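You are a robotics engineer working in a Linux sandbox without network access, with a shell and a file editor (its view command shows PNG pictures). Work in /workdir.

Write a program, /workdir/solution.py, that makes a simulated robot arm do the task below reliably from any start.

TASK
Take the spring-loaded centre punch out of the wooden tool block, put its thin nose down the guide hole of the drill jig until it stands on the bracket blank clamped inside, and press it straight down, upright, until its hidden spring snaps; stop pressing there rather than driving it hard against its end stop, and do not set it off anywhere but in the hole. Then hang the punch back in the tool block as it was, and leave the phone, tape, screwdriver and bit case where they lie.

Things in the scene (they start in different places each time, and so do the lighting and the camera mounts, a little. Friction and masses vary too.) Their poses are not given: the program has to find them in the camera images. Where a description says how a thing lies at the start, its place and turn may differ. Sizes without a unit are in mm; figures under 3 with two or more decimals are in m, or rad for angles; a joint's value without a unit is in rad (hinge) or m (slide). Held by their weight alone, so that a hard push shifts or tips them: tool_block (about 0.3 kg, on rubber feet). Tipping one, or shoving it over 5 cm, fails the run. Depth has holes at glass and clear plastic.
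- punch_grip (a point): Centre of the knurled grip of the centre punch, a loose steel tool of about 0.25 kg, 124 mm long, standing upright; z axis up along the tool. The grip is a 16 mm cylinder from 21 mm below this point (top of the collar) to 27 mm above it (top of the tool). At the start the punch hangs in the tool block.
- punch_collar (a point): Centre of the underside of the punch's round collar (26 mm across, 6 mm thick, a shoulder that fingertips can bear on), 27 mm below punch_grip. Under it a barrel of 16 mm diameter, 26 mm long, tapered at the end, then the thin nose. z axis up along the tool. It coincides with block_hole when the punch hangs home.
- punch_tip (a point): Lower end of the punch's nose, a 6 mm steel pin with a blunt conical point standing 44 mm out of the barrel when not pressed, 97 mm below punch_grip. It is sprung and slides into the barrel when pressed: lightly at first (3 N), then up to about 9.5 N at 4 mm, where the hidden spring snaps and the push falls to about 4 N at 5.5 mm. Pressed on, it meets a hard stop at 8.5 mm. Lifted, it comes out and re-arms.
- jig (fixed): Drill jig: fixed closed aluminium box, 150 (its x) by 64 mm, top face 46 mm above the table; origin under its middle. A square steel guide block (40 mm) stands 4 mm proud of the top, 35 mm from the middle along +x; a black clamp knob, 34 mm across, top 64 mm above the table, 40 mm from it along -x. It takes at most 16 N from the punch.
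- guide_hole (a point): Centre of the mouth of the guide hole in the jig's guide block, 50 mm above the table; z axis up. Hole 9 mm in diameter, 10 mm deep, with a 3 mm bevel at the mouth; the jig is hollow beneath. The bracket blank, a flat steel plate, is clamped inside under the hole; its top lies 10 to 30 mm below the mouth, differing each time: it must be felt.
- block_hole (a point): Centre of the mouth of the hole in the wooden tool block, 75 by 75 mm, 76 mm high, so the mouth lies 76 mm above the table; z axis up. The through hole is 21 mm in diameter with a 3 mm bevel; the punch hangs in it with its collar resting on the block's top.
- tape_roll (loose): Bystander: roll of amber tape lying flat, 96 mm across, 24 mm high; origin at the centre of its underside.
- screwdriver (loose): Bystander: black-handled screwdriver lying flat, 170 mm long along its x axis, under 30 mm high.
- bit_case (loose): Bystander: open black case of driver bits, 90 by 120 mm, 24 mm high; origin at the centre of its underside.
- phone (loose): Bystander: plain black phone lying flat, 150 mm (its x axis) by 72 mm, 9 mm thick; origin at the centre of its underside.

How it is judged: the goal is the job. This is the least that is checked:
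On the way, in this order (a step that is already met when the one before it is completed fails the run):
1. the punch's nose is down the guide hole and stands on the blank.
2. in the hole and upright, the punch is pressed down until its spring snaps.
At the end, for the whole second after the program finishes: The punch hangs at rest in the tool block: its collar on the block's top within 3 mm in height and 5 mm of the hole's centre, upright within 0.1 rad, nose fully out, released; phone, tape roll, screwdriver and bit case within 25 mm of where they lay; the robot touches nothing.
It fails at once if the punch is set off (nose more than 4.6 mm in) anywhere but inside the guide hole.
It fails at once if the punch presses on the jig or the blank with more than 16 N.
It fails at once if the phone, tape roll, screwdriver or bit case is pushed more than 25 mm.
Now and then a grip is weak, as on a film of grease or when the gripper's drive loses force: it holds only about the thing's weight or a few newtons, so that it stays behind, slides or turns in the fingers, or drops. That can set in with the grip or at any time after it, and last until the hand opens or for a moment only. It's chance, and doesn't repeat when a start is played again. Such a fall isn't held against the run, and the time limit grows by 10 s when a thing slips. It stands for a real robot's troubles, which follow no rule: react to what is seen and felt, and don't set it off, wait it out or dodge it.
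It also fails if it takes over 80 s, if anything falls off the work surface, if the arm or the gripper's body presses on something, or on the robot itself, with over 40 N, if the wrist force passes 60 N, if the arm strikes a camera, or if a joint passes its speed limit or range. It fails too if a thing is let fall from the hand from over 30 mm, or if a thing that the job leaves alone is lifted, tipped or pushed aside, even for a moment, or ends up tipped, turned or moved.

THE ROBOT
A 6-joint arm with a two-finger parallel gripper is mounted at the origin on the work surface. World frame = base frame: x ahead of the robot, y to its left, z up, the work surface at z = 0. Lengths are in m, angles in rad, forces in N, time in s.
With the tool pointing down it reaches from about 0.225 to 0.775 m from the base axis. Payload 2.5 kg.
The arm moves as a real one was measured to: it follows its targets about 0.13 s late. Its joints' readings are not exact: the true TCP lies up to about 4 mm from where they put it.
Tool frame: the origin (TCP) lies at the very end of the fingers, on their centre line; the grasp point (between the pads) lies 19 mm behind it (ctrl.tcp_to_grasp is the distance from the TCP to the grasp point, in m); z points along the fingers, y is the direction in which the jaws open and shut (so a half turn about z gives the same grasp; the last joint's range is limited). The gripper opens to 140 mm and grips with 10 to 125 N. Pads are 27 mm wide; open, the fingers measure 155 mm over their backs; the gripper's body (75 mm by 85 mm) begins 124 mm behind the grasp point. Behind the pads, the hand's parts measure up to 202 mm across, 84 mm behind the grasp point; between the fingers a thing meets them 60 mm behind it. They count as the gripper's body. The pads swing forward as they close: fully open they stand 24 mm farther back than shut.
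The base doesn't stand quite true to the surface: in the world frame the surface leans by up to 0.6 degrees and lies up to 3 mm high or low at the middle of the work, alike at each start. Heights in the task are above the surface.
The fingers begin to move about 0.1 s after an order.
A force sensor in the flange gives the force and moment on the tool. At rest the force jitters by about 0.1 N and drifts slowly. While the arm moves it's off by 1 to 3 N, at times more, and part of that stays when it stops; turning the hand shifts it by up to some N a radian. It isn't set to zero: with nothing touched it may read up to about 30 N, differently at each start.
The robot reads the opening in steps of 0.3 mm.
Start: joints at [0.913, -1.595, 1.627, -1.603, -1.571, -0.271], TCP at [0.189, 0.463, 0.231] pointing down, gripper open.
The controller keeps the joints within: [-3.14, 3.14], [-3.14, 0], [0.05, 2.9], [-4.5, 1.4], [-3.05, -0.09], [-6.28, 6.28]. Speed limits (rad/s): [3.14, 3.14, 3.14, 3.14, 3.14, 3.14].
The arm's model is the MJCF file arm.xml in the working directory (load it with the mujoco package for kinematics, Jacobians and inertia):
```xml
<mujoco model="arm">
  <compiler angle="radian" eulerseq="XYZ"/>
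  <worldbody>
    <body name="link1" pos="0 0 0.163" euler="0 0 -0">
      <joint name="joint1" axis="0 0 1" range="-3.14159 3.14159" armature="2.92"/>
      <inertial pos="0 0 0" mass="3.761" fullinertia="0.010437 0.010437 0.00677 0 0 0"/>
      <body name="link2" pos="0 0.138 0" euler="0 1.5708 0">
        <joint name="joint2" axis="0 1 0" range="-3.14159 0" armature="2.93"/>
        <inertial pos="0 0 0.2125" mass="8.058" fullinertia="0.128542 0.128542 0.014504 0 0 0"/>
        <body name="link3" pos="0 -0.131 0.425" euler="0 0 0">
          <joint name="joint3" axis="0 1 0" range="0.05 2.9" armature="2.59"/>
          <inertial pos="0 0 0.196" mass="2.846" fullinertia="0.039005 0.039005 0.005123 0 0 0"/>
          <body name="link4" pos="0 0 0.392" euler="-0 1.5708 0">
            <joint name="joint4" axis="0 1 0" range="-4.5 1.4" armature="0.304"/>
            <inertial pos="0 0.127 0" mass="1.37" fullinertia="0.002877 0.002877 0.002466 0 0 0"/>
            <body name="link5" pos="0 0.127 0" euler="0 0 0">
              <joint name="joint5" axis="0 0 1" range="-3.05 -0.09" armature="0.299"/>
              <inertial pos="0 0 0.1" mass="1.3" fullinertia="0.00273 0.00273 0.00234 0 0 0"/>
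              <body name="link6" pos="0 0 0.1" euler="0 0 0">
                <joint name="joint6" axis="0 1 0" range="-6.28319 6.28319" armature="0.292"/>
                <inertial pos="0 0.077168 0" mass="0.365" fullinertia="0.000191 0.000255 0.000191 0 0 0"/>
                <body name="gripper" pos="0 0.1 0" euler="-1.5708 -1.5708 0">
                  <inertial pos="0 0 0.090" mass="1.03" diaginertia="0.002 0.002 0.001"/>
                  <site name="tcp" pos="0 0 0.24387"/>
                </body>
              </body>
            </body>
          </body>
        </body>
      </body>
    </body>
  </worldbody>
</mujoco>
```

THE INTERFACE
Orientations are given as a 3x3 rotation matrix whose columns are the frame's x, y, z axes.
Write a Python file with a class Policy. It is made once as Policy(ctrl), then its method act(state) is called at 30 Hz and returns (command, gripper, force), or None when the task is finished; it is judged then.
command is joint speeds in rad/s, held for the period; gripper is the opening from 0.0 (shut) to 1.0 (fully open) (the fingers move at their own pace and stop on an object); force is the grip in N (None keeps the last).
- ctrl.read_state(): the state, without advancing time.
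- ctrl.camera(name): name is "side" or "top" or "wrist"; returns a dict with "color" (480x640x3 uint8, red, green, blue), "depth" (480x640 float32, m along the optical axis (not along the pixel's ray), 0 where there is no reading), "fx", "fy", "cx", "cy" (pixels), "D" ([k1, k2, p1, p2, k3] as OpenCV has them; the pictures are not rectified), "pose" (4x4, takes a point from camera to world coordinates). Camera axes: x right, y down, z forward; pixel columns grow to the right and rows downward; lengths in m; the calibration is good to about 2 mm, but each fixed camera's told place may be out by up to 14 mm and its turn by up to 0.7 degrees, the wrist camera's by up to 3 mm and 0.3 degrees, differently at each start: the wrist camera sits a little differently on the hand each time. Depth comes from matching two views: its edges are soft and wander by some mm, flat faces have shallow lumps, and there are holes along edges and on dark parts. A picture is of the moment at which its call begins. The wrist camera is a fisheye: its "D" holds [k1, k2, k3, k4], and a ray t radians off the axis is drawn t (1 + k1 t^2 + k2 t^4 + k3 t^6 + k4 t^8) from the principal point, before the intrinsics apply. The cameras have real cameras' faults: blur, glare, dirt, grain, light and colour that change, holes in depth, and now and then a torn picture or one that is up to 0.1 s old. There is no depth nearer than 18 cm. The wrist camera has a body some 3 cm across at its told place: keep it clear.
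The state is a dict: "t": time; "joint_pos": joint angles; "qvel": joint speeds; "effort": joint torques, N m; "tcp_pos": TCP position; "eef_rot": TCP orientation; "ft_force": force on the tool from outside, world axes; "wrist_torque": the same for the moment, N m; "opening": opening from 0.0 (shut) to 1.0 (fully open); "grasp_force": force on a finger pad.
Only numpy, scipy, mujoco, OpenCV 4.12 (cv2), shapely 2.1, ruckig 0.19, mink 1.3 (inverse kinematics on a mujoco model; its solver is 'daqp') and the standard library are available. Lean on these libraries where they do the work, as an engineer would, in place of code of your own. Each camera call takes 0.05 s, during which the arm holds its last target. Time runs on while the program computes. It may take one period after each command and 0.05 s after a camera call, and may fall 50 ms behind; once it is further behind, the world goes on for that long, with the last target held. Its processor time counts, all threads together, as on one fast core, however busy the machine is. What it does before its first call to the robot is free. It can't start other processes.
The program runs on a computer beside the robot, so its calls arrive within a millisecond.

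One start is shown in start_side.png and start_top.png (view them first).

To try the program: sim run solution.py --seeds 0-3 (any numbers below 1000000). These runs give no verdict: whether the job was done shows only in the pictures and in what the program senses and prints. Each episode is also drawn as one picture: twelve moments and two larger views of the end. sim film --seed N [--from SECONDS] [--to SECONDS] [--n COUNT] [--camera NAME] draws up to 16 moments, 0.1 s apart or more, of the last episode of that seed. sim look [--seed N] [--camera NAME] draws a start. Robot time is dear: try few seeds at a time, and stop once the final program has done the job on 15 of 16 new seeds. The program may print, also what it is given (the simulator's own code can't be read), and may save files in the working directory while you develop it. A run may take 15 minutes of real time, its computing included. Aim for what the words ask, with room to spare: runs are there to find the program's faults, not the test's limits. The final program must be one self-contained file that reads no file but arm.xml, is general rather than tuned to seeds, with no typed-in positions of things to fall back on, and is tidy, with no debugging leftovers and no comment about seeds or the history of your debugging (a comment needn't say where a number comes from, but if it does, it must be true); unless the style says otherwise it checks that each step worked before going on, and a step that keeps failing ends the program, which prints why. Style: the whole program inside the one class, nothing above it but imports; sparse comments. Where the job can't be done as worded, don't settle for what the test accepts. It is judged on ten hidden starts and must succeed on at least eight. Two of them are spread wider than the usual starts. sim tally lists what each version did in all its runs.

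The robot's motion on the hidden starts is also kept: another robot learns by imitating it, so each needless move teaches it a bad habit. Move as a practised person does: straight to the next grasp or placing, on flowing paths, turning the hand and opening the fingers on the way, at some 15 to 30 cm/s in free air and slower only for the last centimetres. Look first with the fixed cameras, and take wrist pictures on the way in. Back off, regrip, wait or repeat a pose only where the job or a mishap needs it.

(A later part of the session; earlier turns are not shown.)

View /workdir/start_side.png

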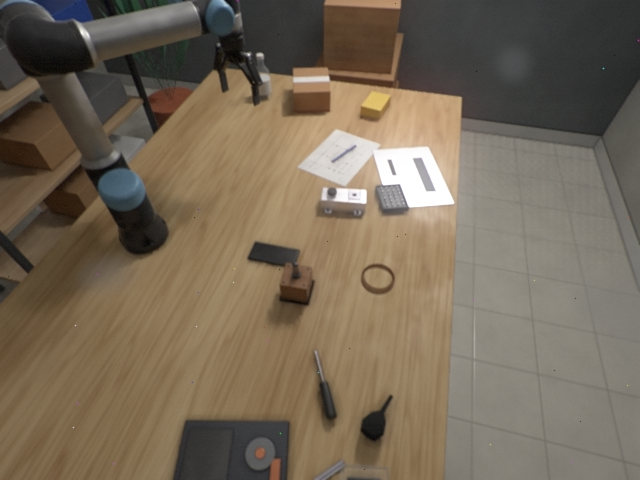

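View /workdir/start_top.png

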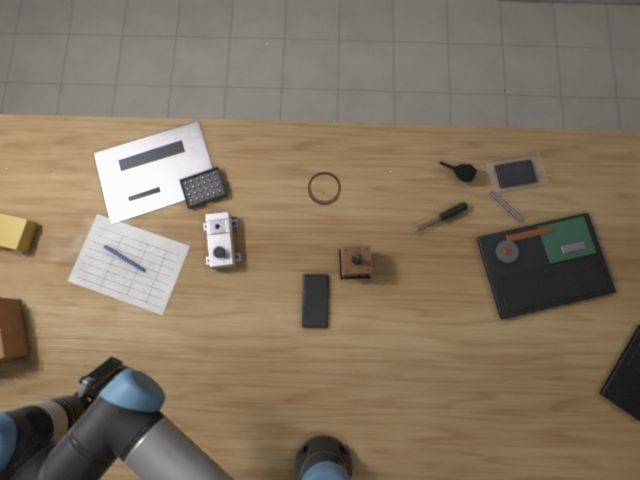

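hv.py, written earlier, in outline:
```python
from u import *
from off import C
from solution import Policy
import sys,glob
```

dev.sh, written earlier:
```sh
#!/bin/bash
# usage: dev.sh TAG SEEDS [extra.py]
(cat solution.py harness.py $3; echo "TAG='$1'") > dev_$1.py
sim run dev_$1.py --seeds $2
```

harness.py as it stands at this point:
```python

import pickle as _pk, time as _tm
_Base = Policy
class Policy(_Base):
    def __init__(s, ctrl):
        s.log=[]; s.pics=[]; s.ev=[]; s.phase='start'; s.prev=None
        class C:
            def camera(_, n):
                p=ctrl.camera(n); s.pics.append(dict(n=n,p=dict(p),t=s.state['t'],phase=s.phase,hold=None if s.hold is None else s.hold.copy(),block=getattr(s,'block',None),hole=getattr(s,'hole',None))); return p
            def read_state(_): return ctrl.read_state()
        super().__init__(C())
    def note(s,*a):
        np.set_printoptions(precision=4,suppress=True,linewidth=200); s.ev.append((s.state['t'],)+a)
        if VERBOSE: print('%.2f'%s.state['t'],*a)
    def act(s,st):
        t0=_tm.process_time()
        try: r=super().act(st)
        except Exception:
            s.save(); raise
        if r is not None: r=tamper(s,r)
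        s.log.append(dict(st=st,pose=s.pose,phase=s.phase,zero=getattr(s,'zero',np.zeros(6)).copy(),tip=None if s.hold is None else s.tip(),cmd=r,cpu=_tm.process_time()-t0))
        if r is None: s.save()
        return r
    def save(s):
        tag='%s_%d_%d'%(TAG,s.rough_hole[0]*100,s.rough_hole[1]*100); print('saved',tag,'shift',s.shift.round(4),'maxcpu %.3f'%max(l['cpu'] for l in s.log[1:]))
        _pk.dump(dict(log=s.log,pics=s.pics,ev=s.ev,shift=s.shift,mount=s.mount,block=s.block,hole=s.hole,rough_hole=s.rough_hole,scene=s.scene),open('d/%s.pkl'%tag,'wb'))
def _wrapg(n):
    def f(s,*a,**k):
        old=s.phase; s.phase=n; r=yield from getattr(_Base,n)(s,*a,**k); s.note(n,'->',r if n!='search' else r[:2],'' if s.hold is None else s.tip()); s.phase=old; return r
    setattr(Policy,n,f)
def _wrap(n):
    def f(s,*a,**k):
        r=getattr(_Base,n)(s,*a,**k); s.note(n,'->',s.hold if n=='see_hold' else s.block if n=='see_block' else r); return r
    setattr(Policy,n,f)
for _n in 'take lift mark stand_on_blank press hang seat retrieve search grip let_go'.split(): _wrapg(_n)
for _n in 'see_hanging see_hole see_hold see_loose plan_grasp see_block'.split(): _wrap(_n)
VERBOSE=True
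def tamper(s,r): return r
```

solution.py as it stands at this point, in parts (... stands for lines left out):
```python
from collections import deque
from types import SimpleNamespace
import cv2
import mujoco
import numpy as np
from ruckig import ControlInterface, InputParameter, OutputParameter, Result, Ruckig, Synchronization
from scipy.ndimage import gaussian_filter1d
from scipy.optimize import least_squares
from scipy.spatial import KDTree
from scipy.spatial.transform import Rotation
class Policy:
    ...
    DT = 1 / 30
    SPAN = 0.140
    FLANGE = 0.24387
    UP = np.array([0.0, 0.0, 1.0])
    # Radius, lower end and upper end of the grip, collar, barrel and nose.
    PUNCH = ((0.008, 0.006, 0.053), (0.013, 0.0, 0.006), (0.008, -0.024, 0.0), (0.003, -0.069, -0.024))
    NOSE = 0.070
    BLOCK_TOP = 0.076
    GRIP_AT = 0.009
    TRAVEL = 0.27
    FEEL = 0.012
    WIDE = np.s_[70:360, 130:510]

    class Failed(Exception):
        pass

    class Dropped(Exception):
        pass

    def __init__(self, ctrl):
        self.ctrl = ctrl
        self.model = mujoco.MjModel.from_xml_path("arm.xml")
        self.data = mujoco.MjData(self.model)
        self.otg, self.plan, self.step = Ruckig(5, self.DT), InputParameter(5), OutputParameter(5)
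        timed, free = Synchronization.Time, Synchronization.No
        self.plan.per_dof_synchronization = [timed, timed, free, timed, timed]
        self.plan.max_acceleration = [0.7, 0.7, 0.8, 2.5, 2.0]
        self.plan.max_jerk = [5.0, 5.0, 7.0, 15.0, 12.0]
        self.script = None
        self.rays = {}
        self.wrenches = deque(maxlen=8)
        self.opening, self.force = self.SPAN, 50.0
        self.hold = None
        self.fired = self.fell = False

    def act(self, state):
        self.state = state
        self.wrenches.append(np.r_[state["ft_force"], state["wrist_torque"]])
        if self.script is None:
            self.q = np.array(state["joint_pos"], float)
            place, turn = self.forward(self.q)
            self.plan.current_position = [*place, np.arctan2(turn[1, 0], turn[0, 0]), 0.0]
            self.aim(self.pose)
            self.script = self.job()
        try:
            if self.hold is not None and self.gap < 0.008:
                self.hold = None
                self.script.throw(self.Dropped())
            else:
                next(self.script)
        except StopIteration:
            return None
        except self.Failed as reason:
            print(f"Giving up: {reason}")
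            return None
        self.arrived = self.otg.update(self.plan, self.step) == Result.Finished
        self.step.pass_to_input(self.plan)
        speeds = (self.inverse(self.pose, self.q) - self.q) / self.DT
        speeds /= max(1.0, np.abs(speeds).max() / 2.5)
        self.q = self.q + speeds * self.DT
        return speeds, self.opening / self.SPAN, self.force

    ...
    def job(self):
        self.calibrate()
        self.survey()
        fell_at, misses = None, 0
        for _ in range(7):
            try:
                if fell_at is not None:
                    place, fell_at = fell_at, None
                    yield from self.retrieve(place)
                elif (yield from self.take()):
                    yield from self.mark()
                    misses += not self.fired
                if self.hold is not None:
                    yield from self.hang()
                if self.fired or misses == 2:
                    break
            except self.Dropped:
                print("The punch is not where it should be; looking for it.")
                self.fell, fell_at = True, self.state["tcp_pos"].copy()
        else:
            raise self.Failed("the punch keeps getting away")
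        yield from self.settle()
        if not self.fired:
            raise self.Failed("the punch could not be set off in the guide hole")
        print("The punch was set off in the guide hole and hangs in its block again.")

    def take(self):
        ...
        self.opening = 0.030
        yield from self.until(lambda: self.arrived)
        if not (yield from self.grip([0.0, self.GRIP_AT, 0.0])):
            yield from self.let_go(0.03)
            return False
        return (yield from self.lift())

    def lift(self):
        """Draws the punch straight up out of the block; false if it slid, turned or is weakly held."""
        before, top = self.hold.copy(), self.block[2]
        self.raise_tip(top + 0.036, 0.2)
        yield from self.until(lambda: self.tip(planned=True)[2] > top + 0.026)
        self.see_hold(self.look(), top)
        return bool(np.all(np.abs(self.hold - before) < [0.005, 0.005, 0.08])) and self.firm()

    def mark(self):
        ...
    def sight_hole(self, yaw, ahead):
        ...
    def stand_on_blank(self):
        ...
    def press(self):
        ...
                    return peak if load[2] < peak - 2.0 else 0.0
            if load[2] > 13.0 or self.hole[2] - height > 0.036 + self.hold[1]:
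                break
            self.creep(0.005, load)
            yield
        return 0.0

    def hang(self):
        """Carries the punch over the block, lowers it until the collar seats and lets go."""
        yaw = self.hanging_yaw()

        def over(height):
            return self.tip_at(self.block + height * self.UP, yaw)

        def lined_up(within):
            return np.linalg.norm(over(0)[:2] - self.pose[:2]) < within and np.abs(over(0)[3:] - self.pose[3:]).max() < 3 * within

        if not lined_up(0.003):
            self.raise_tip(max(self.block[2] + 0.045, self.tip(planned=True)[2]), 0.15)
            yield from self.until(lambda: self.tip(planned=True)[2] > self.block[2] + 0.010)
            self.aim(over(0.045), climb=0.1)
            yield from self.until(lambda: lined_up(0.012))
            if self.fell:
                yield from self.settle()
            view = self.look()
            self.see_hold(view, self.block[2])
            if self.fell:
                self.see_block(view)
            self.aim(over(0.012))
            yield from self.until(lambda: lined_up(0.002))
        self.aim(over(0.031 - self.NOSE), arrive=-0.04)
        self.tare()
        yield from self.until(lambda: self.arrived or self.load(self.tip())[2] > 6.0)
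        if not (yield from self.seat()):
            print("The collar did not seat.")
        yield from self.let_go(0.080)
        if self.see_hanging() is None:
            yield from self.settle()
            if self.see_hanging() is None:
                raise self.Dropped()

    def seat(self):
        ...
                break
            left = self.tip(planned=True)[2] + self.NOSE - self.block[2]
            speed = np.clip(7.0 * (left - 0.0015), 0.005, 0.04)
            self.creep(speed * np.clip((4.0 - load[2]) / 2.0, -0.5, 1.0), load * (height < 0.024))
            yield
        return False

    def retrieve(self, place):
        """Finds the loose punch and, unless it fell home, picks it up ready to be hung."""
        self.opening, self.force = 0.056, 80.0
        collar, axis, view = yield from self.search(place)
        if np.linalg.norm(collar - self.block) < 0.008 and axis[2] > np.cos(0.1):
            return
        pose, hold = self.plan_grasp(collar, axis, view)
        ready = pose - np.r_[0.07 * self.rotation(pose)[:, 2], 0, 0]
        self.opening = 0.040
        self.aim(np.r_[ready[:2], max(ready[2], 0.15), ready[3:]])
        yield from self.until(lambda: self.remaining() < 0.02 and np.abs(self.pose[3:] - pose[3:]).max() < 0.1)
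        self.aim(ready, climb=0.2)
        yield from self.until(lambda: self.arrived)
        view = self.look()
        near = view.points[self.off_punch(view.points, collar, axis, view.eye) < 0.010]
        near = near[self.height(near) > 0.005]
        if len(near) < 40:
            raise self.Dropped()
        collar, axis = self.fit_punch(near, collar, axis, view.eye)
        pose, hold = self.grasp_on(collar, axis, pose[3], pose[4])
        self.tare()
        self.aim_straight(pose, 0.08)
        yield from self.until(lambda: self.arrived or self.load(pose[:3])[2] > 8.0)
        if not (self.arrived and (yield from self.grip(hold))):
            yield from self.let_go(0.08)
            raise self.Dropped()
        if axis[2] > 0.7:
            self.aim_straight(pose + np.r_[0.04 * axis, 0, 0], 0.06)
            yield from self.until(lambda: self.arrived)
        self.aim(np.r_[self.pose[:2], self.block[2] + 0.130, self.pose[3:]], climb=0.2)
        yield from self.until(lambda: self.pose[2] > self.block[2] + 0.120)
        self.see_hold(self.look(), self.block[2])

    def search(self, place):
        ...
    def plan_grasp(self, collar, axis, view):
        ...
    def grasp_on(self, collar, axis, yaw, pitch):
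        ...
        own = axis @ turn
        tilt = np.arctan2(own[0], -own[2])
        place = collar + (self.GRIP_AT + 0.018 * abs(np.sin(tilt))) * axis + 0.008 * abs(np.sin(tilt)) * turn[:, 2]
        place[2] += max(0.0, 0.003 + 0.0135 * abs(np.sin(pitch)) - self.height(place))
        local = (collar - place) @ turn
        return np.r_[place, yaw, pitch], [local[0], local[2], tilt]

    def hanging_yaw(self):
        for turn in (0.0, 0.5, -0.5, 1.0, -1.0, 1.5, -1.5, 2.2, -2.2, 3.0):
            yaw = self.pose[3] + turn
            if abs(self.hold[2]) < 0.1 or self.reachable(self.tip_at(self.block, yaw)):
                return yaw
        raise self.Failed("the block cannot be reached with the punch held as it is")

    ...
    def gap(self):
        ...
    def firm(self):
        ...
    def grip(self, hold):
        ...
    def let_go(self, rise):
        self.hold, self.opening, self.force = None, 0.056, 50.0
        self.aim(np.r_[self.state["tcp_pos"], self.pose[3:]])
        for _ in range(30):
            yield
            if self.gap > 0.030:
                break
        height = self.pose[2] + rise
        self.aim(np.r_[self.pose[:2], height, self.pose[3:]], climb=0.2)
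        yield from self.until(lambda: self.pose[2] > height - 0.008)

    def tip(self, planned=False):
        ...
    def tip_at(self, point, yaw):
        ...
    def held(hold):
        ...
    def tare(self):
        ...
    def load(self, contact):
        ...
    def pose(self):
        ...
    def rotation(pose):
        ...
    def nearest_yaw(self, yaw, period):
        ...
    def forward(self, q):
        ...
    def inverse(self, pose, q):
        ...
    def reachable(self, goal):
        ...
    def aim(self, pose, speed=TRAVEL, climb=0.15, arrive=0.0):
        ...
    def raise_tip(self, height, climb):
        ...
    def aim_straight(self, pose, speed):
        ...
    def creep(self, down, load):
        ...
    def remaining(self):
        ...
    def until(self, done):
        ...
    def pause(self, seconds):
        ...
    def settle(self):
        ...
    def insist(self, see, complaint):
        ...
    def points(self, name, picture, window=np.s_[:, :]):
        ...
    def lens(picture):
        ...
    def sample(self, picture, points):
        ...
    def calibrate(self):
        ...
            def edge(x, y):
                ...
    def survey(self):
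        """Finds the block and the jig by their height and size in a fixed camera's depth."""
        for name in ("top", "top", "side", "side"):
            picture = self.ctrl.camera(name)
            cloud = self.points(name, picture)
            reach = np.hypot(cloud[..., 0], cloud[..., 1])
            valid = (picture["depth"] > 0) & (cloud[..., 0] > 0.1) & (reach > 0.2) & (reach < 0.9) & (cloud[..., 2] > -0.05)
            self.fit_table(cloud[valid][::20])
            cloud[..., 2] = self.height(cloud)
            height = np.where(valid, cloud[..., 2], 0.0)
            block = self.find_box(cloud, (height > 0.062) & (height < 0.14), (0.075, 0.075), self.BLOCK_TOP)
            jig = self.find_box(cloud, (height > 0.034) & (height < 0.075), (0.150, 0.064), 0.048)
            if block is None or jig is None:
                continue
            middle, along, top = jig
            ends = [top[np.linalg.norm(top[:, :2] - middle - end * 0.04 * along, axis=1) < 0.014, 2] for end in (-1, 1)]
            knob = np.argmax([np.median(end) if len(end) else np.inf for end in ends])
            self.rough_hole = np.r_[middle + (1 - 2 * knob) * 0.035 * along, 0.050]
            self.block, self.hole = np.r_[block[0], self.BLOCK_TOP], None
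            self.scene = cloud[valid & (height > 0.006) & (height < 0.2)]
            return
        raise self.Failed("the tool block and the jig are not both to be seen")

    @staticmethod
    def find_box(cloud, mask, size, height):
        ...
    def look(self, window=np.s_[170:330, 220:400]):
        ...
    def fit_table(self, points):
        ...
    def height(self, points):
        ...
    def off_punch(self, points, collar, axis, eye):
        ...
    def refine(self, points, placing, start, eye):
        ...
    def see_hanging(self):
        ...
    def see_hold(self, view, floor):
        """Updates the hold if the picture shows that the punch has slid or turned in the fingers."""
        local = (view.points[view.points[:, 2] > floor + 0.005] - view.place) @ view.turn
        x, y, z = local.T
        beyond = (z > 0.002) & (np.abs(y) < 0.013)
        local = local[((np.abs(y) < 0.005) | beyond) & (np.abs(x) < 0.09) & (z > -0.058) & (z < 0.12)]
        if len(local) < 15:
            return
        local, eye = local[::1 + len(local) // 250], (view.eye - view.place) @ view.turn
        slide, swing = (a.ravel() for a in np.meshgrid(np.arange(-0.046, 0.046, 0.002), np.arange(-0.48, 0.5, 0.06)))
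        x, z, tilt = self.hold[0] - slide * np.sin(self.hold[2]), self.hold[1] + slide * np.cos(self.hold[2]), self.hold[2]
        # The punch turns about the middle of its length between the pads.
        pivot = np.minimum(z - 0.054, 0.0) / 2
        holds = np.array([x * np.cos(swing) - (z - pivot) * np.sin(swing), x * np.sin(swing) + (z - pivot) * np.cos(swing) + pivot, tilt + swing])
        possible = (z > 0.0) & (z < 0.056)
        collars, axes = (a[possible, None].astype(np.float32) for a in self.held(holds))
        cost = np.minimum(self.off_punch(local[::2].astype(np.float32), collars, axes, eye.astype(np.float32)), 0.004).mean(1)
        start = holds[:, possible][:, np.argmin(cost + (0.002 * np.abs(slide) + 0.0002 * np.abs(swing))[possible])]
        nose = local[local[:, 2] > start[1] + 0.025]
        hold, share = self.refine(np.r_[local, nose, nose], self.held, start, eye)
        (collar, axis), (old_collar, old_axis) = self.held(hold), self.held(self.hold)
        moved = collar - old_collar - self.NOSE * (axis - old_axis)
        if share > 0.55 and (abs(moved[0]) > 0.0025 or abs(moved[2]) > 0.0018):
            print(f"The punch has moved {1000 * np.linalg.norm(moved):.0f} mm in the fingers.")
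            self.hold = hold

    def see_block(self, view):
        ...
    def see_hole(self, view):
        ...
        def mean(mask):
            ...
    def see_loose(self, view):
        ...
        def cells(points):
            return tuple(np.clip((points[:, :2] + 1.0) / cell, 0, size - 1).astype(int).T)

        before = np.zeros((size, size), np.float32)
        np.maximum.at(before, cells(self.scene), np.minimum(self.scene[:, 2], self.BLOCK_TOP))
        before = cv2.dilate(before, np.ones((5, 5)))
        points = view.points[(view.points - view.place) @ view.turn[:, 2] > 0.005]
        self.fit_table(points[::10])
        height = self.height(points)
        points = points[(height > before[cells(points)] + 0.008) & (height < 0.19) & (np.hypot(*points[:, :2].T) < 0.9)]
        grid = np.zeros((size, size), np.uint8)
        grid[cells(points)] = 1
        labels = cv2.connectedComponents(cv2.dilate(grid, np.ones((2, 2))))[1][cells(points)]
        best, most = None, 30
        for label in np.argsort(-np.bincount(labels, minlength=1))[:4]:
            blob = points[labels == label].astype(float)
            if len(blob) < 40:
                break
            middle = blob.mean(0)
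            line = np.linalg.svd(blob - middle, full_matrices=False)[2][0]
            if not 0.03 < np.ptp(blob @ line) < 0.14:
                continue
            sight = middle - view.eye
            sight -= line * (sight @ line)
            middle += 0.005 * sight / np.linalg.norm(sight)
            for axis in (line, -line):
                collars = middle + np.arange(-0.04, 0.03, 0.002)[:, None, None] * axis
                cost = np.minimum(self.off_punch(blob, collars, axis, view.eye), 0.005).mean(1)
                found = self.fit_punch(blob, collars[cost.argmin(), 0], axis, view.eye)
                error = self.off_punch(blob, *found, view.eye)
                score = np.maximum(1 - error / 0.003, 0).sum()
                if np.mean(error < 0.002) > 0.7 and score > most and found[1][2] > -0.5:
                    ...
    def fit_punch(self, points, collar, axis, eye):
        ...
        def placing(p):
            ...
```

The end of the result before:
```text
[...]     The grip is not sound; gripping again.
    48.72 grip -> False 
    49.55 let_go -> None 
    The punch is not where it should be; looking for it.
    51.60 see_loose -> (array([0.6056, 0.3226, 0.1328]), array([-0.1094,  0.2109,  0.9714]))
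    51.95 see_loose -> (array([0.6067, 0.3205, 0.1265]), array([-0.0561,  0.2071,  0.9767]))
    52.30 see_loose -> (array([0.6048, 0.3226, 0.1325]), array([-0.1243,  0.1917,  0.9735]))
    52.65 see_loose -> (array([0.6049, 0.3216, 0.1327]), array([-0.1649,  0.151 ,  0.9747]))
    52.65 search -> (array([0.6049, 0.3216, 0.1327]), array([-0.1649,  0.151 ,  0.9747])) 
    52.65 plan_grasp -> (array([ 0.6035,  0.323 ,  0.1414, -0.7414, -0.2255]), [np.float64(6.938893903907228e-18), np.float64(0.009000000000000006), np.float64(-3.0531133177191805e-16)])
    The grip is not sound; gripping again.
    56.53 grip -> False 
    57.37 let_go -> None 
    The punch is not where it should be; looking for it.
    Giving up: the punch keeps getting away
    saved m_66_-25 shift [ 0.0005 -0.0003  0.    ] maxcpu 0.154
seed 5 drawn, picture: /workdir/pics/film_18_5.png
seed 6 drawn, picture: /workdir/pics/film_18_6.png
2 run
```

```bash
cd /workdir; cat > lv.py <<'E'
from hv import *
D,c,p=load(sys.argv[1]); P=[q for q in D['pics'] if q['phase'] in('search','retrieve')]; P=[P[int(i)] for i in sys.argv[2:]]
o=[]
for q in P:
    a=q['p']; W=cloud(a,True); sl=np.s_[130:330,200:440]
    o.append(cv2.resize(np.hstack([(255*(a['color'][sl][...,::-1]/255)**.7).astype('u1'),hm(W[...,2],a['depth'],-.005,.06)[sl]]),None,fx=3.5,fy=3.5,interpolation=cv2.INTER_NEAREST))
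cv2.imwrite('m.png',np.vstack(o))
E
python lv.py d/m_46_8.pkl -1; sim film --seed 5 --from 5.5 --to 8 --n 12
```

View /workdir/m.png

View /workdir/pics/film_16_3.png

```text
picture: /workdir/pics/part_0_5.png
```

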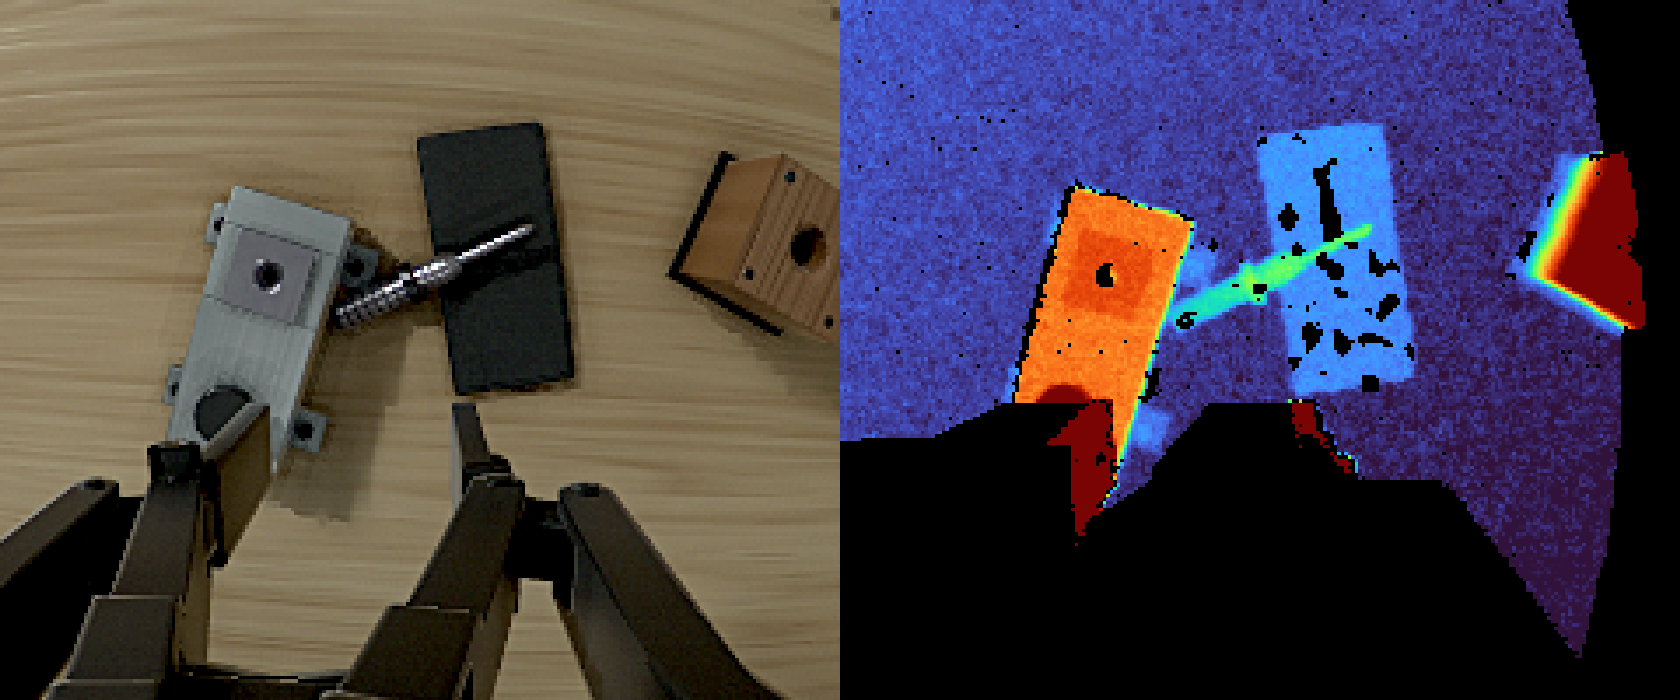

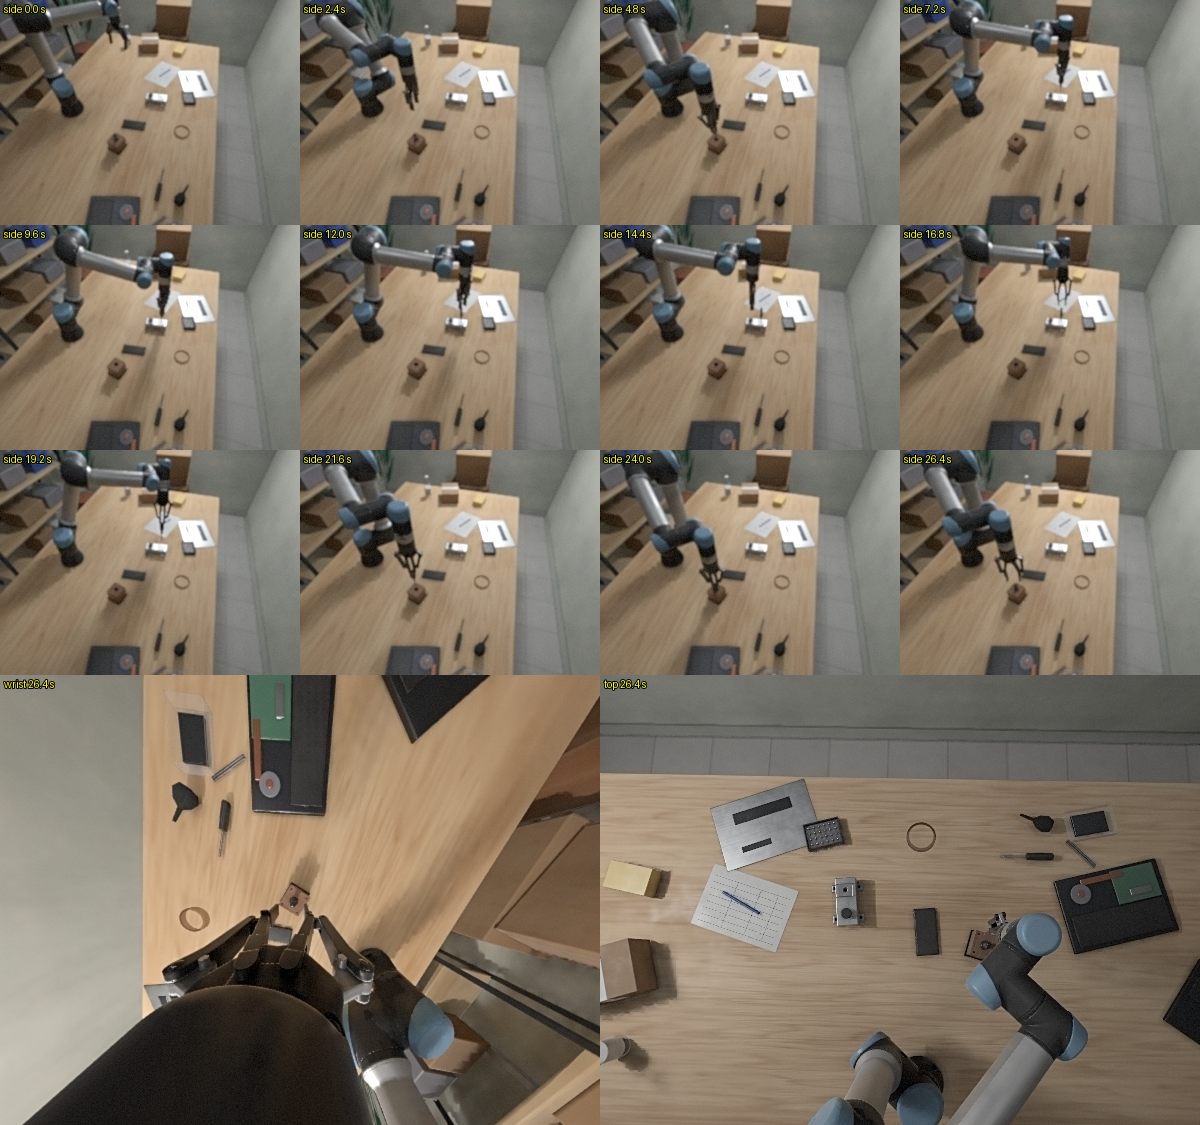

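```bash
cd /workdir; python - <<'E'
s=open('solution.py').read()
def rep(a,b,n=1):
    global s
    assert s.count(a)==n,(a,s.count(a))
    s=s.replace(a,b)
def sub(a,b,new):
    global s
    i=s.index(a); j=s.index(b,i); s=s[:i]+new+s[j:]
rep("    GRIP_AT = 0.009\n","")
rep("        self.hold = None\n        self.fired","        self.hold, self.grip_at = None, 0.009\n        self.fired")
sub("        fell_at, misses","    def lift(self)",'''        lost, misses = False, 0
        for _ in range(8):
            try:
                if lost:
                    yield from self.retrieve()
                elif (yield from self.take()):
                    yield from self.mark()
                    misses += not self.fired
                over = self.fired or misses == 2
                if self.hold is not None:
                    yield from self.hang(leave=over)
                lost = False
                if over:
                    break
            except self.Loose as news:
                print(news)
                self.fell = lost = True
        else:
            raise self.Failed("the punch keeps getting away")
        yield from self.settle()
        if not self.fired:
            raise self.Failed("the punch could not be set off in the guide hole")
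        print("The punch was set off in the guide hole and hangs in its block again.")

    def take(self):
        """Grips the hanging punch and lifts it clear; false if the grip proves unsound."""
        yaw = self.pose[3]
        if np.linalg.norm(self.pose[:2] - self.block[:2]) > 0.02 or abs(self.pose[4]) > 0.1:
            yaw = self.nearest_yaw(np.arctan2(self.block[1], self.block[0]), 2 * np.pi)
            self.opening = 0.056
            self.aim(np.r_[self.block + 0.090 * self.UP, yaw, 0.0], climb=0.06)
            yield from self.until(lambda: self.remaining() < 0.025 and abs(self.pose[4]) < 0.1 and abs(self.pose[3] - yaw) < 0.2)
        collar = yield from self.insist(self.see_hanging, "the punch is not to be seen in its block")
        if self.hole is None:
            # The fixed camera is out by about as much at the jig as at the block.
            error = collar - self.block
            self.hole, self.scene = self.rough_hole + error, self.scene + error * [1, 1, 0]
        self.block = collar
        self.aim(np.r_[collar + self.grip_at * self.UP, yaw, 0.0])
        yield from self.until(lambda: self.pose[2] < collar[2] + 0.018)
        closer = self.see_hanging()
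        if closer is not None:
            self.block = closer
        self.aim(np.r_[self.block + self.grip_at * self.UP, yaw, 0.0])
        self.opening = 0.030
        yield from self.until(lambda: self.arrived)
        if (yield from self.grip([0.0, self.grip_at, 0.0])):
            return (yield from self.lift())
        if self.gap > 0.020:
            self.grip_at += 0.003  # The fingertips caught the collar.
        yield from self.let_go(0.0)
        return False

''')
rep("class Dropped(Exception)","class Loose(Exception)")
rep("self.script.throw(self.Dropped())",'self.script.throw(self.Loose("The punch has slipped out of the fingers."))')
rep("def hang(self):","def hang(self, leave):")
rep('''        yield from self.let_go(0.080)
''','''        yield from self.let_go(0.080 if leave or abs(self.pose[4]) > 0.1 else 0.0)
''')
rep('''                raise self.Dropped()

    def seat''','''                raise self.Loose("The punch does not hang in the block.")

    def seat''')
sub("    def retrieve(self","    def hanging_yaw",'''    def retrieve(self):
        """Finds the loose punch and, unless it hangs home, picks it up ready to be hung."""
        place, self.opening = self.state["tcp_pos"].copy(), 0.056
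        self.aim(np.r_[self.pose[:2], max(self.pose[2], self.block[2] + 0.1), self.pose[3:]], climb=0.2)
        yield from self.until(lambda: self.pose[2] > self.block[2] + 0.09)
        if np.linalg.norm(place[:2] - self.block[:2]) < 0.04:
            yield from self.settle()
            if self.see_hanging() is not None:
                return
        collar, axis, view = yield from self.search(place)
        if np.linalg.norm(collar - self.block) < 0.008 and axis[2] > np.cos(0.1):
            return
        pose, along = self.plan_grasp(collar, axis, view)
        ready = pose - np.r_[0.07 * self.rotation(pose)[:, 2], 0, 0]
        self.opening, self.force = 0.032, 80.0
        self.aim(np.r_[ready[:2], max(ready[2], 0.15), ready[3:]])
        yield from self.until(lambda: self.remaining() < 0.02 and np.abs(self.pose[3:] - pose[3:]).max() < 0.1)
        self.aim(ready, climb=0.2)
        yield from self.until(lambda: self.arrived)
        view = self.look()
        near = view.points[self.off_punch(view.points, collar, axis, view.eye) < 0.007]
        near = near[self.height(near) > 0.005]
        if len(near) < 40:
            raise self.Loose("The punch has rolled away.")
        collar, axis = self.fit_punch(near, collar, axis, view.eye)
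        pose, hold = self.grasp_on(collar, axis, pose[3], pose[4], along)
        if not ((yield from self.reach_down(pose)) and (yield from self.grip(hold))):
            yield from self.let_go(0.08)
            raise self.Loose("The punch could not be gripped.")
        if axis[2] > 0.7:
            self.aim_straight(pose + np.r_[0.04 * axis, 0, 0], 0.06)
            yield from self.until(lambda: self.arrived)
        self.aim(np.r_[self.pose[:2], self.block[2] + 0.130, self.pose[3:]], climb=0.2)
        yield from self.until(lambda: self.pose[2] > self.block[2] + (0.120 if abs(hold[2]) < self.MOST_TILT else 0.040))
        if abs(hold[2]) >= self.MOST_TILT:
            yield from self.lay_clear()
            raise self.Loose("The punch was moved to where it can be gripped at a slant.")
        self.see_hold(self.look(), self.block[2])

    def lay_clear(self):
        """Lays the punch, held crosswise, on the nearest empty patch of table."""
        if not len(self.empty):
            raise self.Failed("there is no room to lay the punch down")
        spot = self.empty[np.linalg.norm(self.empty[:, :2] - self.pose[:2], axis=1).argmin()]
        pose = np.r_[spot, self.nearest_yaw(np.arctan2(spot[1], spot[0]) + np.pi / 2, np.pi), self.pose[4]]
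        collar, axis = (self.rotation(pose) @ part for part in self.held(self.hold))
        lowest = min(collar[2] - 0.013, collar[2] + 0.054 * axis[2] - 0.008, collar[2] - self.NOSE * axis[2], -0.005)
        pose[2] += 0.002 - self.height(spot) - lowest
        self.aim(pose + [0, 0, 0.11, 0, 0])
        yield from self.until(lambda: self.remaining() < 0.01 and abs(self.pose[3] - pose[3]) < 0.1)
        self.aim(pose + [0, 0, 0.03, 0, 0])
        yield from self.until(lambda: self.arrived)
        yield from self.reach_down(pose)
        yield from self.let_go(0.08)

    def reach_down(self, pose):
        """Goes straight to `pose`; false if something is in the way."""
        self.tare()
        self.aim_straight(pose - np.r_[0.008 * self.rotation(pose)[:, 2], 0, 0], 0.07)
        yield from self.until(lambda: np.linalg.norm(pose[:3] - self.pose[:3]) < 0.014 or self.load(pose[:3])[2] > 8.0)
        self.aim_straight(pose, 0.015)
        yield from self.until(lambda: self.arrived or self.load(pose[:3])[2] > 8.0)
        return self.arrived

    def search(self, place):
        """Looks round `place` until the punch is seen lying still."""
        for spot, back in ((place, 0.06), (place, 0.2), (self.block, 0.06), (self.hole, 0.06), ((self.block + self.hole) / 2, 0.25)):
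            bearing = np.arctan2(spot[1], spot[0])
            reach = np.clip(np.hypot(*spot[:2]) - back, 0.28, 0.72)
            self.aim([reach * np.cos(bearing), reach * np.sin(bearing), 0.2, self.nearest_yaw(bearing, 2 * np.pi), 0.0])
            yield from self.settle()
            last, blank = None, 0
            for _ in range(20):
                view = self.look(self.WIDE)
                found = self.see_loose(view)
                if found is None:
                    blank += 1
                    if blank == 2:
                        break
                elif last is not None and np.abs(np.r_[found[0] - last[0], 0.03 * (found[1] - last[1])]).max() < 0.002:
                    return *found, view
                last = found
                yield from self.pause(0.3)
        raise self.Failed("the punch was lost and is nowhere to be seen")

    def plan_grasp(self, collar, axis, view):
        """The reachable grasp most nearly along the punch that touches nothing else."""
        others = view.points[(self.height(view.points) > 0.006) & ((view.points - view.place) @ view.turn[:, 2] > 0.005)]
        others = others[(np.abs(others - collar).max(1) < 0.25) & (self.off_punch(others, collar, axis, view.eye) > 0.006)]
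        lean, heading = np.arccos(axis[2]), np.arctan2(axis[1], axis[0])
        nearest = self.nearest_yaw(heading, np.pi)
        options = [(slant, along) for slant in (0.8, 0.65, 0.5, 0.0) for along in (0.0, 0.012)] + [(0.0, -0.038)]
        for slant, along in options:
            for yaw in (nearest, self.nearest_yaw(nearest + np.pi, 2 * np.pi)):
                pitch = np.sign(np.cos(yaw - heading)) * min(slant, lean)
                pose, _ = self.grasp_on(collar, axis, yaw, pitch, along)
                x, y, z = ((others - pose[:3]) @ self.rotation(pose)).T
                struck = sum(((z < end) & (abs(x) < width) & (abs(y) < span)).sum() for end, width, span in self.HAND)
                if struck < 5 and self.reachable(pose):
                    return pose, along
        raise self.Failed("the punch lies where the fingers cannot get at it")

    def grasp_on(self, collar, axis, yaw, pitch, along):
        """Hand pose and hold that put the pads on the punch, clear of the collar and the table."""
        if axis[2] < 0.98:
            yaw += (np.arctan2(axis[1], axis[0]) - yaw + np.pi / 2) % np.pi - np.pi / 2
        turn = self.rotation([0, 0, 0, yaw, pitch])
        own = axis @ turn
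        tilt = np.arctan2(own[0], -own[2])
        deeper = turn[:, 2] - own[2] * axis
        place = collar + (self.grip_at + 0.0135 * abs(np.sin(tilt)) + along) * axis + 0.007 * deeper
        place[2] += max(0.0, 0.003 + 0.0135 * abs(np.sin(pitch)) - self.height(place))
        local = (collar - place) @ turn
        return np.r_[place, yaw, pitch], [local[0], local[2], tilt]

''')
rep("    TRAVEL = 0.27\n",'''    # Boxes round the part-open hand: where each ends along the fingers, and its half sizes.
    HAND = ((0.001, 0.0145, 0.025), (-0.035, 0.016, 0.040), (-0.060, 0.022, 0.070), (-0.135, 0.050, 0.070))
    MOST_TILT = 1.27
    TRAVEL = 0.27
''')
rep("if self.gap > 0.030:","if self.gap > (0.028 if rise else 0.044):")
rep('''        height = self.pose[2] + rise
''','''        height = self.state["tcp_pos"][2] + rise
''')
rep('''(height < 0.2)]
''','''(height < 0.2)]
            bare = cv2.medianBlur((valid & (np.abs(height) < 0.008)).astype(np.uint8), 3)
            room = cv2.distanceTransform(bare, cv2.DIST_L2, 3) * picture["depth"] / picture["fx"]
            self.empty = cloud[(room > 0.09) & (reach > 0.34) & (reach < 0.62)]
''')
rep('''                if np.mean(error < 0.002) > 0.7 and score > most and found[1][2] > -0.5:''','''                on_grip = np.sum((error < 0.002) & ((blob - found[0]) @ found[1] > 0.02))
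                if np.mean(error < 0.002) > 0.7 and on_grip > 12 and found[1][2] > -0.5 and score > most:''')
rep("possible = (z > 0.0) & (z < 0.056)","possible = np.abs(z * np.cos(tilt) - x * np.sin(tilt) - 0.030) < 0.034")
open('solution.py','w').write(s)
h=open('harness.py').read()
h=h.replace("pics=s.pics,","pics=s.pics[-24:],").replace("retrieve search","retrieve lay_clear reach_down search")
open('harness.py','w').write(h)
E
./dev.sh m 5-7 t_mid.py
```

```text
seed 5: ran (9.47 s)
  peaks (forces smoothed over 0.04 s; joint_speed as a share of its limit): {'wrist_N': 3.67, 'joint_speed': 0.35}
  printed:
    3.05 see_hanging -> [ 0.5037 -0.1965  0.0736]
    3.77 see_hanging -> [ 0.5035 -0.195   0.0738]
    4.30 grip -> True [ 0.5036 -0.195   0.004 ]
    5.05 see_hold -> [0.    0.009 0.   ]
    5.05 lift -> True [ 0.5037 -0.1952  0.0915]
    5.05 take -> True [ 0.5037 -0.1952  0.0915]
    The punch has slipped out of the fingers.
    7.47 see_loose -> (array([0.4637, 0.0049, 0.0128]), array([-0.4423,  0.8838, -0.1525]))
    7.82 see_loose -> (array([0.4676, 0.0074, 0.0126]), array([-0.4581,  0.8775, -0.1422]))
    8.17 see_loose -> (array([0.4673, 0.0071, 0.0126]), array([-0.4741,  0.8687, -0.1434]))
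    8.17 search -> (array([0.4673, 0.0071, 0.0126]), array([-0.4741,  0.8687, -0.1434])) 
    Giving up: the punch lies where the fingers cannot get at it
    saved m_46_8 shift [-0.002  0.    -0.   ] maxcpu 0.110
seed 6: ran (64.7 s)
  peaks (forces smoothed over 0.04 s; joint_speed as a share of its limit): {'wrist_N': 5.03, 'joint_speed': 0.3}
  printed:
    1.98 see_hanging -> [0.6069 0.3191 0.0796]
    2.67 see_hanging -> [0.6073 0.3192 0.08  ]
    3.20 grip -> True [0.6073 0.3192 0.0102]
    3.95 see_hold -> [0.    0.009 0.   ]
    3.95 lift -> True [0.6075 0.3193 0.0977]
    3.95 take -> True [0.6075 0.3193 0.0977]
    The punch has slipped out of the fingers.
    6.60 see_loose -> (array([0.6365, 0.0746, 0.0155]), array([ 0.1277, -0.9856, -0.111 ]))
    6.95 see_loose -> (array([0.6368, 0.0748, 0.0152]), array([ 0.1198, -0.9863, -0.1135]))
    6.95 search -> (array([0.6368, 0.0748, 0.0152]), array([ 0.1198, -0.9863, -0.1135])) 
    6.95 plan_grasp -> (array([ 0.639 ,  0.0563,  0.0153, -1.45  ,  0.8   ]), 0.0)
    11.40 reach_down -> True 
    The grip is not sound; gripping again.
    11.67 grip -> False 
    12.47 let_go -> None 
    The punch could not be gripped.
    15.28 see_loose -> (array([0.6371, 0.0756, 0.0158]), array([ 0.1474, -0.9833, -0.1069]))
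    15.63 see_loose -> (array([0.6372, 0.0755, 0.0159]), array([ 0.1512, -0.9822, -0.1117]))
    15.63 search -> (array([0.6372, 0.0755, 0.0159]), array([ 0.1512, -0.9822, -0.1117])) 
    15.63 plan_grasp -> (array([ 0.64  ,  0.057 ,  0.0156, -1.4181,  0.8   ]), 0.0)
    19.98 reach_down -> True 
    The grip is not sound; gripping again.
    20.25 grip -> False 
    21.05 let_go -> None 
    The punch could not be gripped.
    23.87 see_loose -> (array([0.6377, 0.0752, 0.0156]), array([ 0.1567, -0.9818, -0.1073]))
    24.22 see_loose -> (array([0.6375, 0.0757, 0.0158]), array([ 0.1575, -0.9821, -0.1038]))
    24.22 search -> (array([0.6375, 0.0757, 0.0158]), array([ 0.1575, -0.9821, -0.1038])) 
    24.22 plan_grasp -> (array([ 0.6404,  0.0572,  0.0156, -1.4118,  0.8   ]), 0.0)
    28.57 reach_down -> True 
    The grip is not sound; gripping again.
    28.83 grip -> False 
    29.63 let_go -> None 
    The punch could not be gripped.
    32.42 see_loose -> (array([0.638 , 0.0749, 0.0155]), array([ 0.1805, -0.9776, -0.1087]))
    32.77 see_loose -> (array([0.6378, 0.0755, 0.0155]), array([ 0.1778, -0.9777, -0.1118]))
    32.77 search -> (array([0.6378, 0.0755, 0.0155]), array([ 0.1778, -0.9777, -0.1118])) 
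    32.77 plan_grasp -> (array([ 0.6411,  0.0571,  0.0156, -1.3909,  0.8   ]), 0.0)
    37.08 reach_down -> True 
    The grip is not sound; gripping again.
    37.35 grip -> False 
    38.15 let_go -> None 
    The punch could not be gripped.
    40.93 see_loose -> (array([0.6383, 0.0754, 0.0155]), array([ 0.2008, -0.9743, -0.1024]))
    41.28 see_loose -> (array([0.6381, 0.0755, 0.0158]), array([ 0.2085, -0.9723, -0.106 ]))
    41.28 search -> (array([0.6381, 0.0755, 0.0158]), array([ 0.2085, -0.9723, -0.106 ])) 
    41.28 plan_grasp -> (array([ 0.6421,  0.0572,  0.0156, -1.3596,  0.8   ]), 0.0)
    45.57 reach_down -> True 
    The grip is not sound; gripping again.
    45.83 grip -> False 
    46.63 let_go -> None 
    The punch could not be gripped.
    49.38 see_loose -> (array([0.6383, 0.0756, 0.0157]), array([ 0.2239, -0.9687, -0.1068]))
    49.73 see_loose -> (array([0.6383, 0.0756, 0.0158]), array([ 0.2354, -0.9661, -0.1059]))
    49.73 search -> (array([0.6383, 0.0756, 0.0158]), array([ 0.2354, -0.9661, -0.1059])) 
    49.73 plan_grasp -> (array([ 0.6427,  0.0574,  0.0156, -1.3317,  0.8   ]), 0.0)
    53.98 reach_down -> True 
    The grip is not sound; gripping again.
    54.25 grip -> False 
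    55.05 let_go -> None 
    The punch could not be gripped.
    57.77 see_loose -> (array([0.6391, 0.0758, 0.0158]), array([ 0.2426, -0.9638, -0.1108]))
    58.12 see_loose -> (array([0.639 , 0.0757, 0.0157]), array([ 0.2383, -0.9658, -0.102 ]))
    58.12 search -> (array([0.639 , 0.0757, 0.0157]), array([ 0.2383, -0.9658, -0.102 ])) 
    58.12 plan_grasp -> (array([ 0.6435,  0.0576,  0.0156, -1.3288,  0.8   ]), 0.0)
    62.33 reach_down -> True 
    The grip is not sound; gripping again.
    62.60 grip -> False 
    63.40 let_go -> None 
    The punch could not be gripped.
    Giving up: the punch keeps getting away
    saved m_66_-25 shift [ 0.0005 -0.0003  0.    ] maxcpu 0.126
seed 7: ran (64.3 s)
  peaks (forces smoothed over 0.04 s; joint_speed as a share of its limit): {'wrist_N': 3.61, 'joint_speed': 0.59}
  printed:
    3.28 see_hanging -> [ 0.5967 -0.2145  0.0756]
    4.00 see_hanging -> [ 0.5976 -0.2141  0.076 ]
    4.50 grip -> True [ 0.5976 -0.2142  0.0062]
    5.25 see_hold -> [0.    0.009 0.   ]
    5.25 lift -> True [ 0.5978 -0.2142  0.0937]
    5.25 take -> True [ 0.5978 -0.2142  0.0937]
    The punch has slipped out of the fingers.
    7.87 see_loose -> (array([0.5149, 0.0176, 0.0127]), array([-0.3085,  0.9467, -0.0929]))
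    8.22 see_loose -> (array([0.5154, 0.0167, 0.0126]), array([-0.3146,  0.9449, -0.0905]))
    8.22 search -> (array([0.5154, 0.0167, 0.0126]), array([-0.3146,  0.9449, -0.0905])) 
    8.22 plan_grasp -> (array([ 0.5095,  0.0344,  0.0129, -1.2494, -0.8   ]), 0.0)
    12.33 reach_down -> True 
    The grip is not sound; gripping again.
    12.60 grip -> False 
    13.40 let_go -> None 
    The punch could not be gripped.
    16.02 see_loose -> (array([0.5144, 0.017 , 0.0127]), array([-0.3143,  0.9444, -0.0963]))
    16.37 see_loose -> (array([0.5141, 0.0176, 0.0126]), array([-0.3174,  0.9431, -0.0988]))
    16.37 search -> (array([0.5141, 0.0176, 0.0126]), array([-0.3174,  0.9431, -0.0988])) 
    16.37 plan_grasp -> (array([ 0.5082,  0.0353,  0.0127, -1.2461, -0.8   ]), 0.0)
    20.58 reach_down -> True 
    The grip is not sound; gripping again.
    20.85 grip -> False 
    21.65 let_go -> None 
    The punch could not be gripped.
    24.30 see_loose -> (array([0.5146, 0.0171, 0.0125]), array([-0.3122,  0.9449, -0.0986]))
    24.65 see_loose -> (array([0.5148, 0.0173, 0.0124]), array([-0.3045,  0.9476, -0.0966]))
    24.65 search -> (array([0.5148, 0.0173, 0.0124]), array([-0.3045,  0.9476, -0.0966])) 
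    24.65 plan_grasp -> (array([ 0.5091,  0.0351,  0.0127, -1.2598, -0.8   ]), 0.0)
    28.87 reach_down -> True 
    The grip is not sound; gripping again.
    29.13 grip -> False 
    29.93 let_go -> None 
    The punch could not be gripped.
    32.58 see_loose -> (array([0.5144, 0.0172, 0.0126]), array([-0.3065,  0.947 , -0.0962]))
    32.93 see_loose -> (array([0.5145, 0.0171, 0.0125]), array([-0.3146,  0.9446, -0.0935]))
    32.93 search -> (array([0.5145, 0.0171, 0.0125]), array([-0.3146,  0.9446, -0.0935])) 
    32.93 plan_grasp -> (array([ 0.5086,  0.0348,  0.0127, -1.2493, -0.8   ]), 0.0)
    37.15 reach_down -> True 
    The grip is not sound; gripping again.
    37.42 grip -> False 
    38.22 let_go -> None 
    The punch could not be gripped.
    40.83 see_loose -> (array([0.5142, 0.0168, 0.0124]), array([-0.2983,  0.9499, -0.0933]))
    41.18 see_loose -> (array([0.5142, 0.0177, 0.0126]), array([-0.3029,  0.9475, -0.1025]))
    41.18 search -> (array([0.5142, 0.0177, 0.0126]), array([-0.3029,  0.9475, -0.1025])) 
    41.18 plan_grasp -> (array([ 0.5085,  0.0355,  0.0127, -1.2614, -0.8   ]), 0.0)
    45.40 reach_down -> True 
    The grip is not sound; gripping again.
    45.67 grip -> False 
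    46.47 let_go -> None 
    The punch could not be gripped.
    49.08 see_loose -> (array([0.5138, 0.0171, 0.0126]), array([-0.2998,  0.9497, -0.0906]))
    49.43 see_loose -> (array([0.5138, 0.0172, 0.0126]), array([-0.3135,  0.9439, -0.1039]))
    49.43 search -> (array([0.5138, 0.0172, 0.0126]), array([-0.3135,  0.9439, -0.1039])) 
    49.43 plan_grasp -> (array([ 0.5079,  0.0349,  0.0127, -1.2501, -0.8   ]), 0.0)
    53.65 reach_down -> True 
    The grip is not sound; gripping again.
    53.92 grip -> False 
    54.72 let_go -> None 
    The punch could not be gripped.
    57.37 see_loose -> (array([0.5138, 0.0171, 0.0126]), array([-0.304 ,  0.9476, -0.0979]))
    57.72 see_loose -> (array([0.5141, 0.017 , 0.0124]), array([-0.3114,  0.9459, -0.0905]))
    57.72 search -> (array([0.5141, 0.017 , 0.0124]), array([-0.3114,  0.9459, -0.0905])) 
    57.72 plan_grasp -> (array([ 0.5082,  0.0347,  0.0126, -1.2527, -0.8   ]), 0.0)
    61.93 reach_down -> True 
    The grip is not sound; gripping again.
    62.20 grip -> False 
    63.00 let_go -> None 
    The punch could not be gripped.
    Giving up: the punch keeps getting away
    saved m_42_30 shift [0.0009 0.0014 0.    ] maxcpu 0.126
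seed 5 drawn, picture: /workdir/pics/film_21_5.png
seed 6 drawn, picture: /workdir/pics/film_21_6.png
seed 7 drawn, picture: /workdir/pics/film_21_7.png
3 run
```

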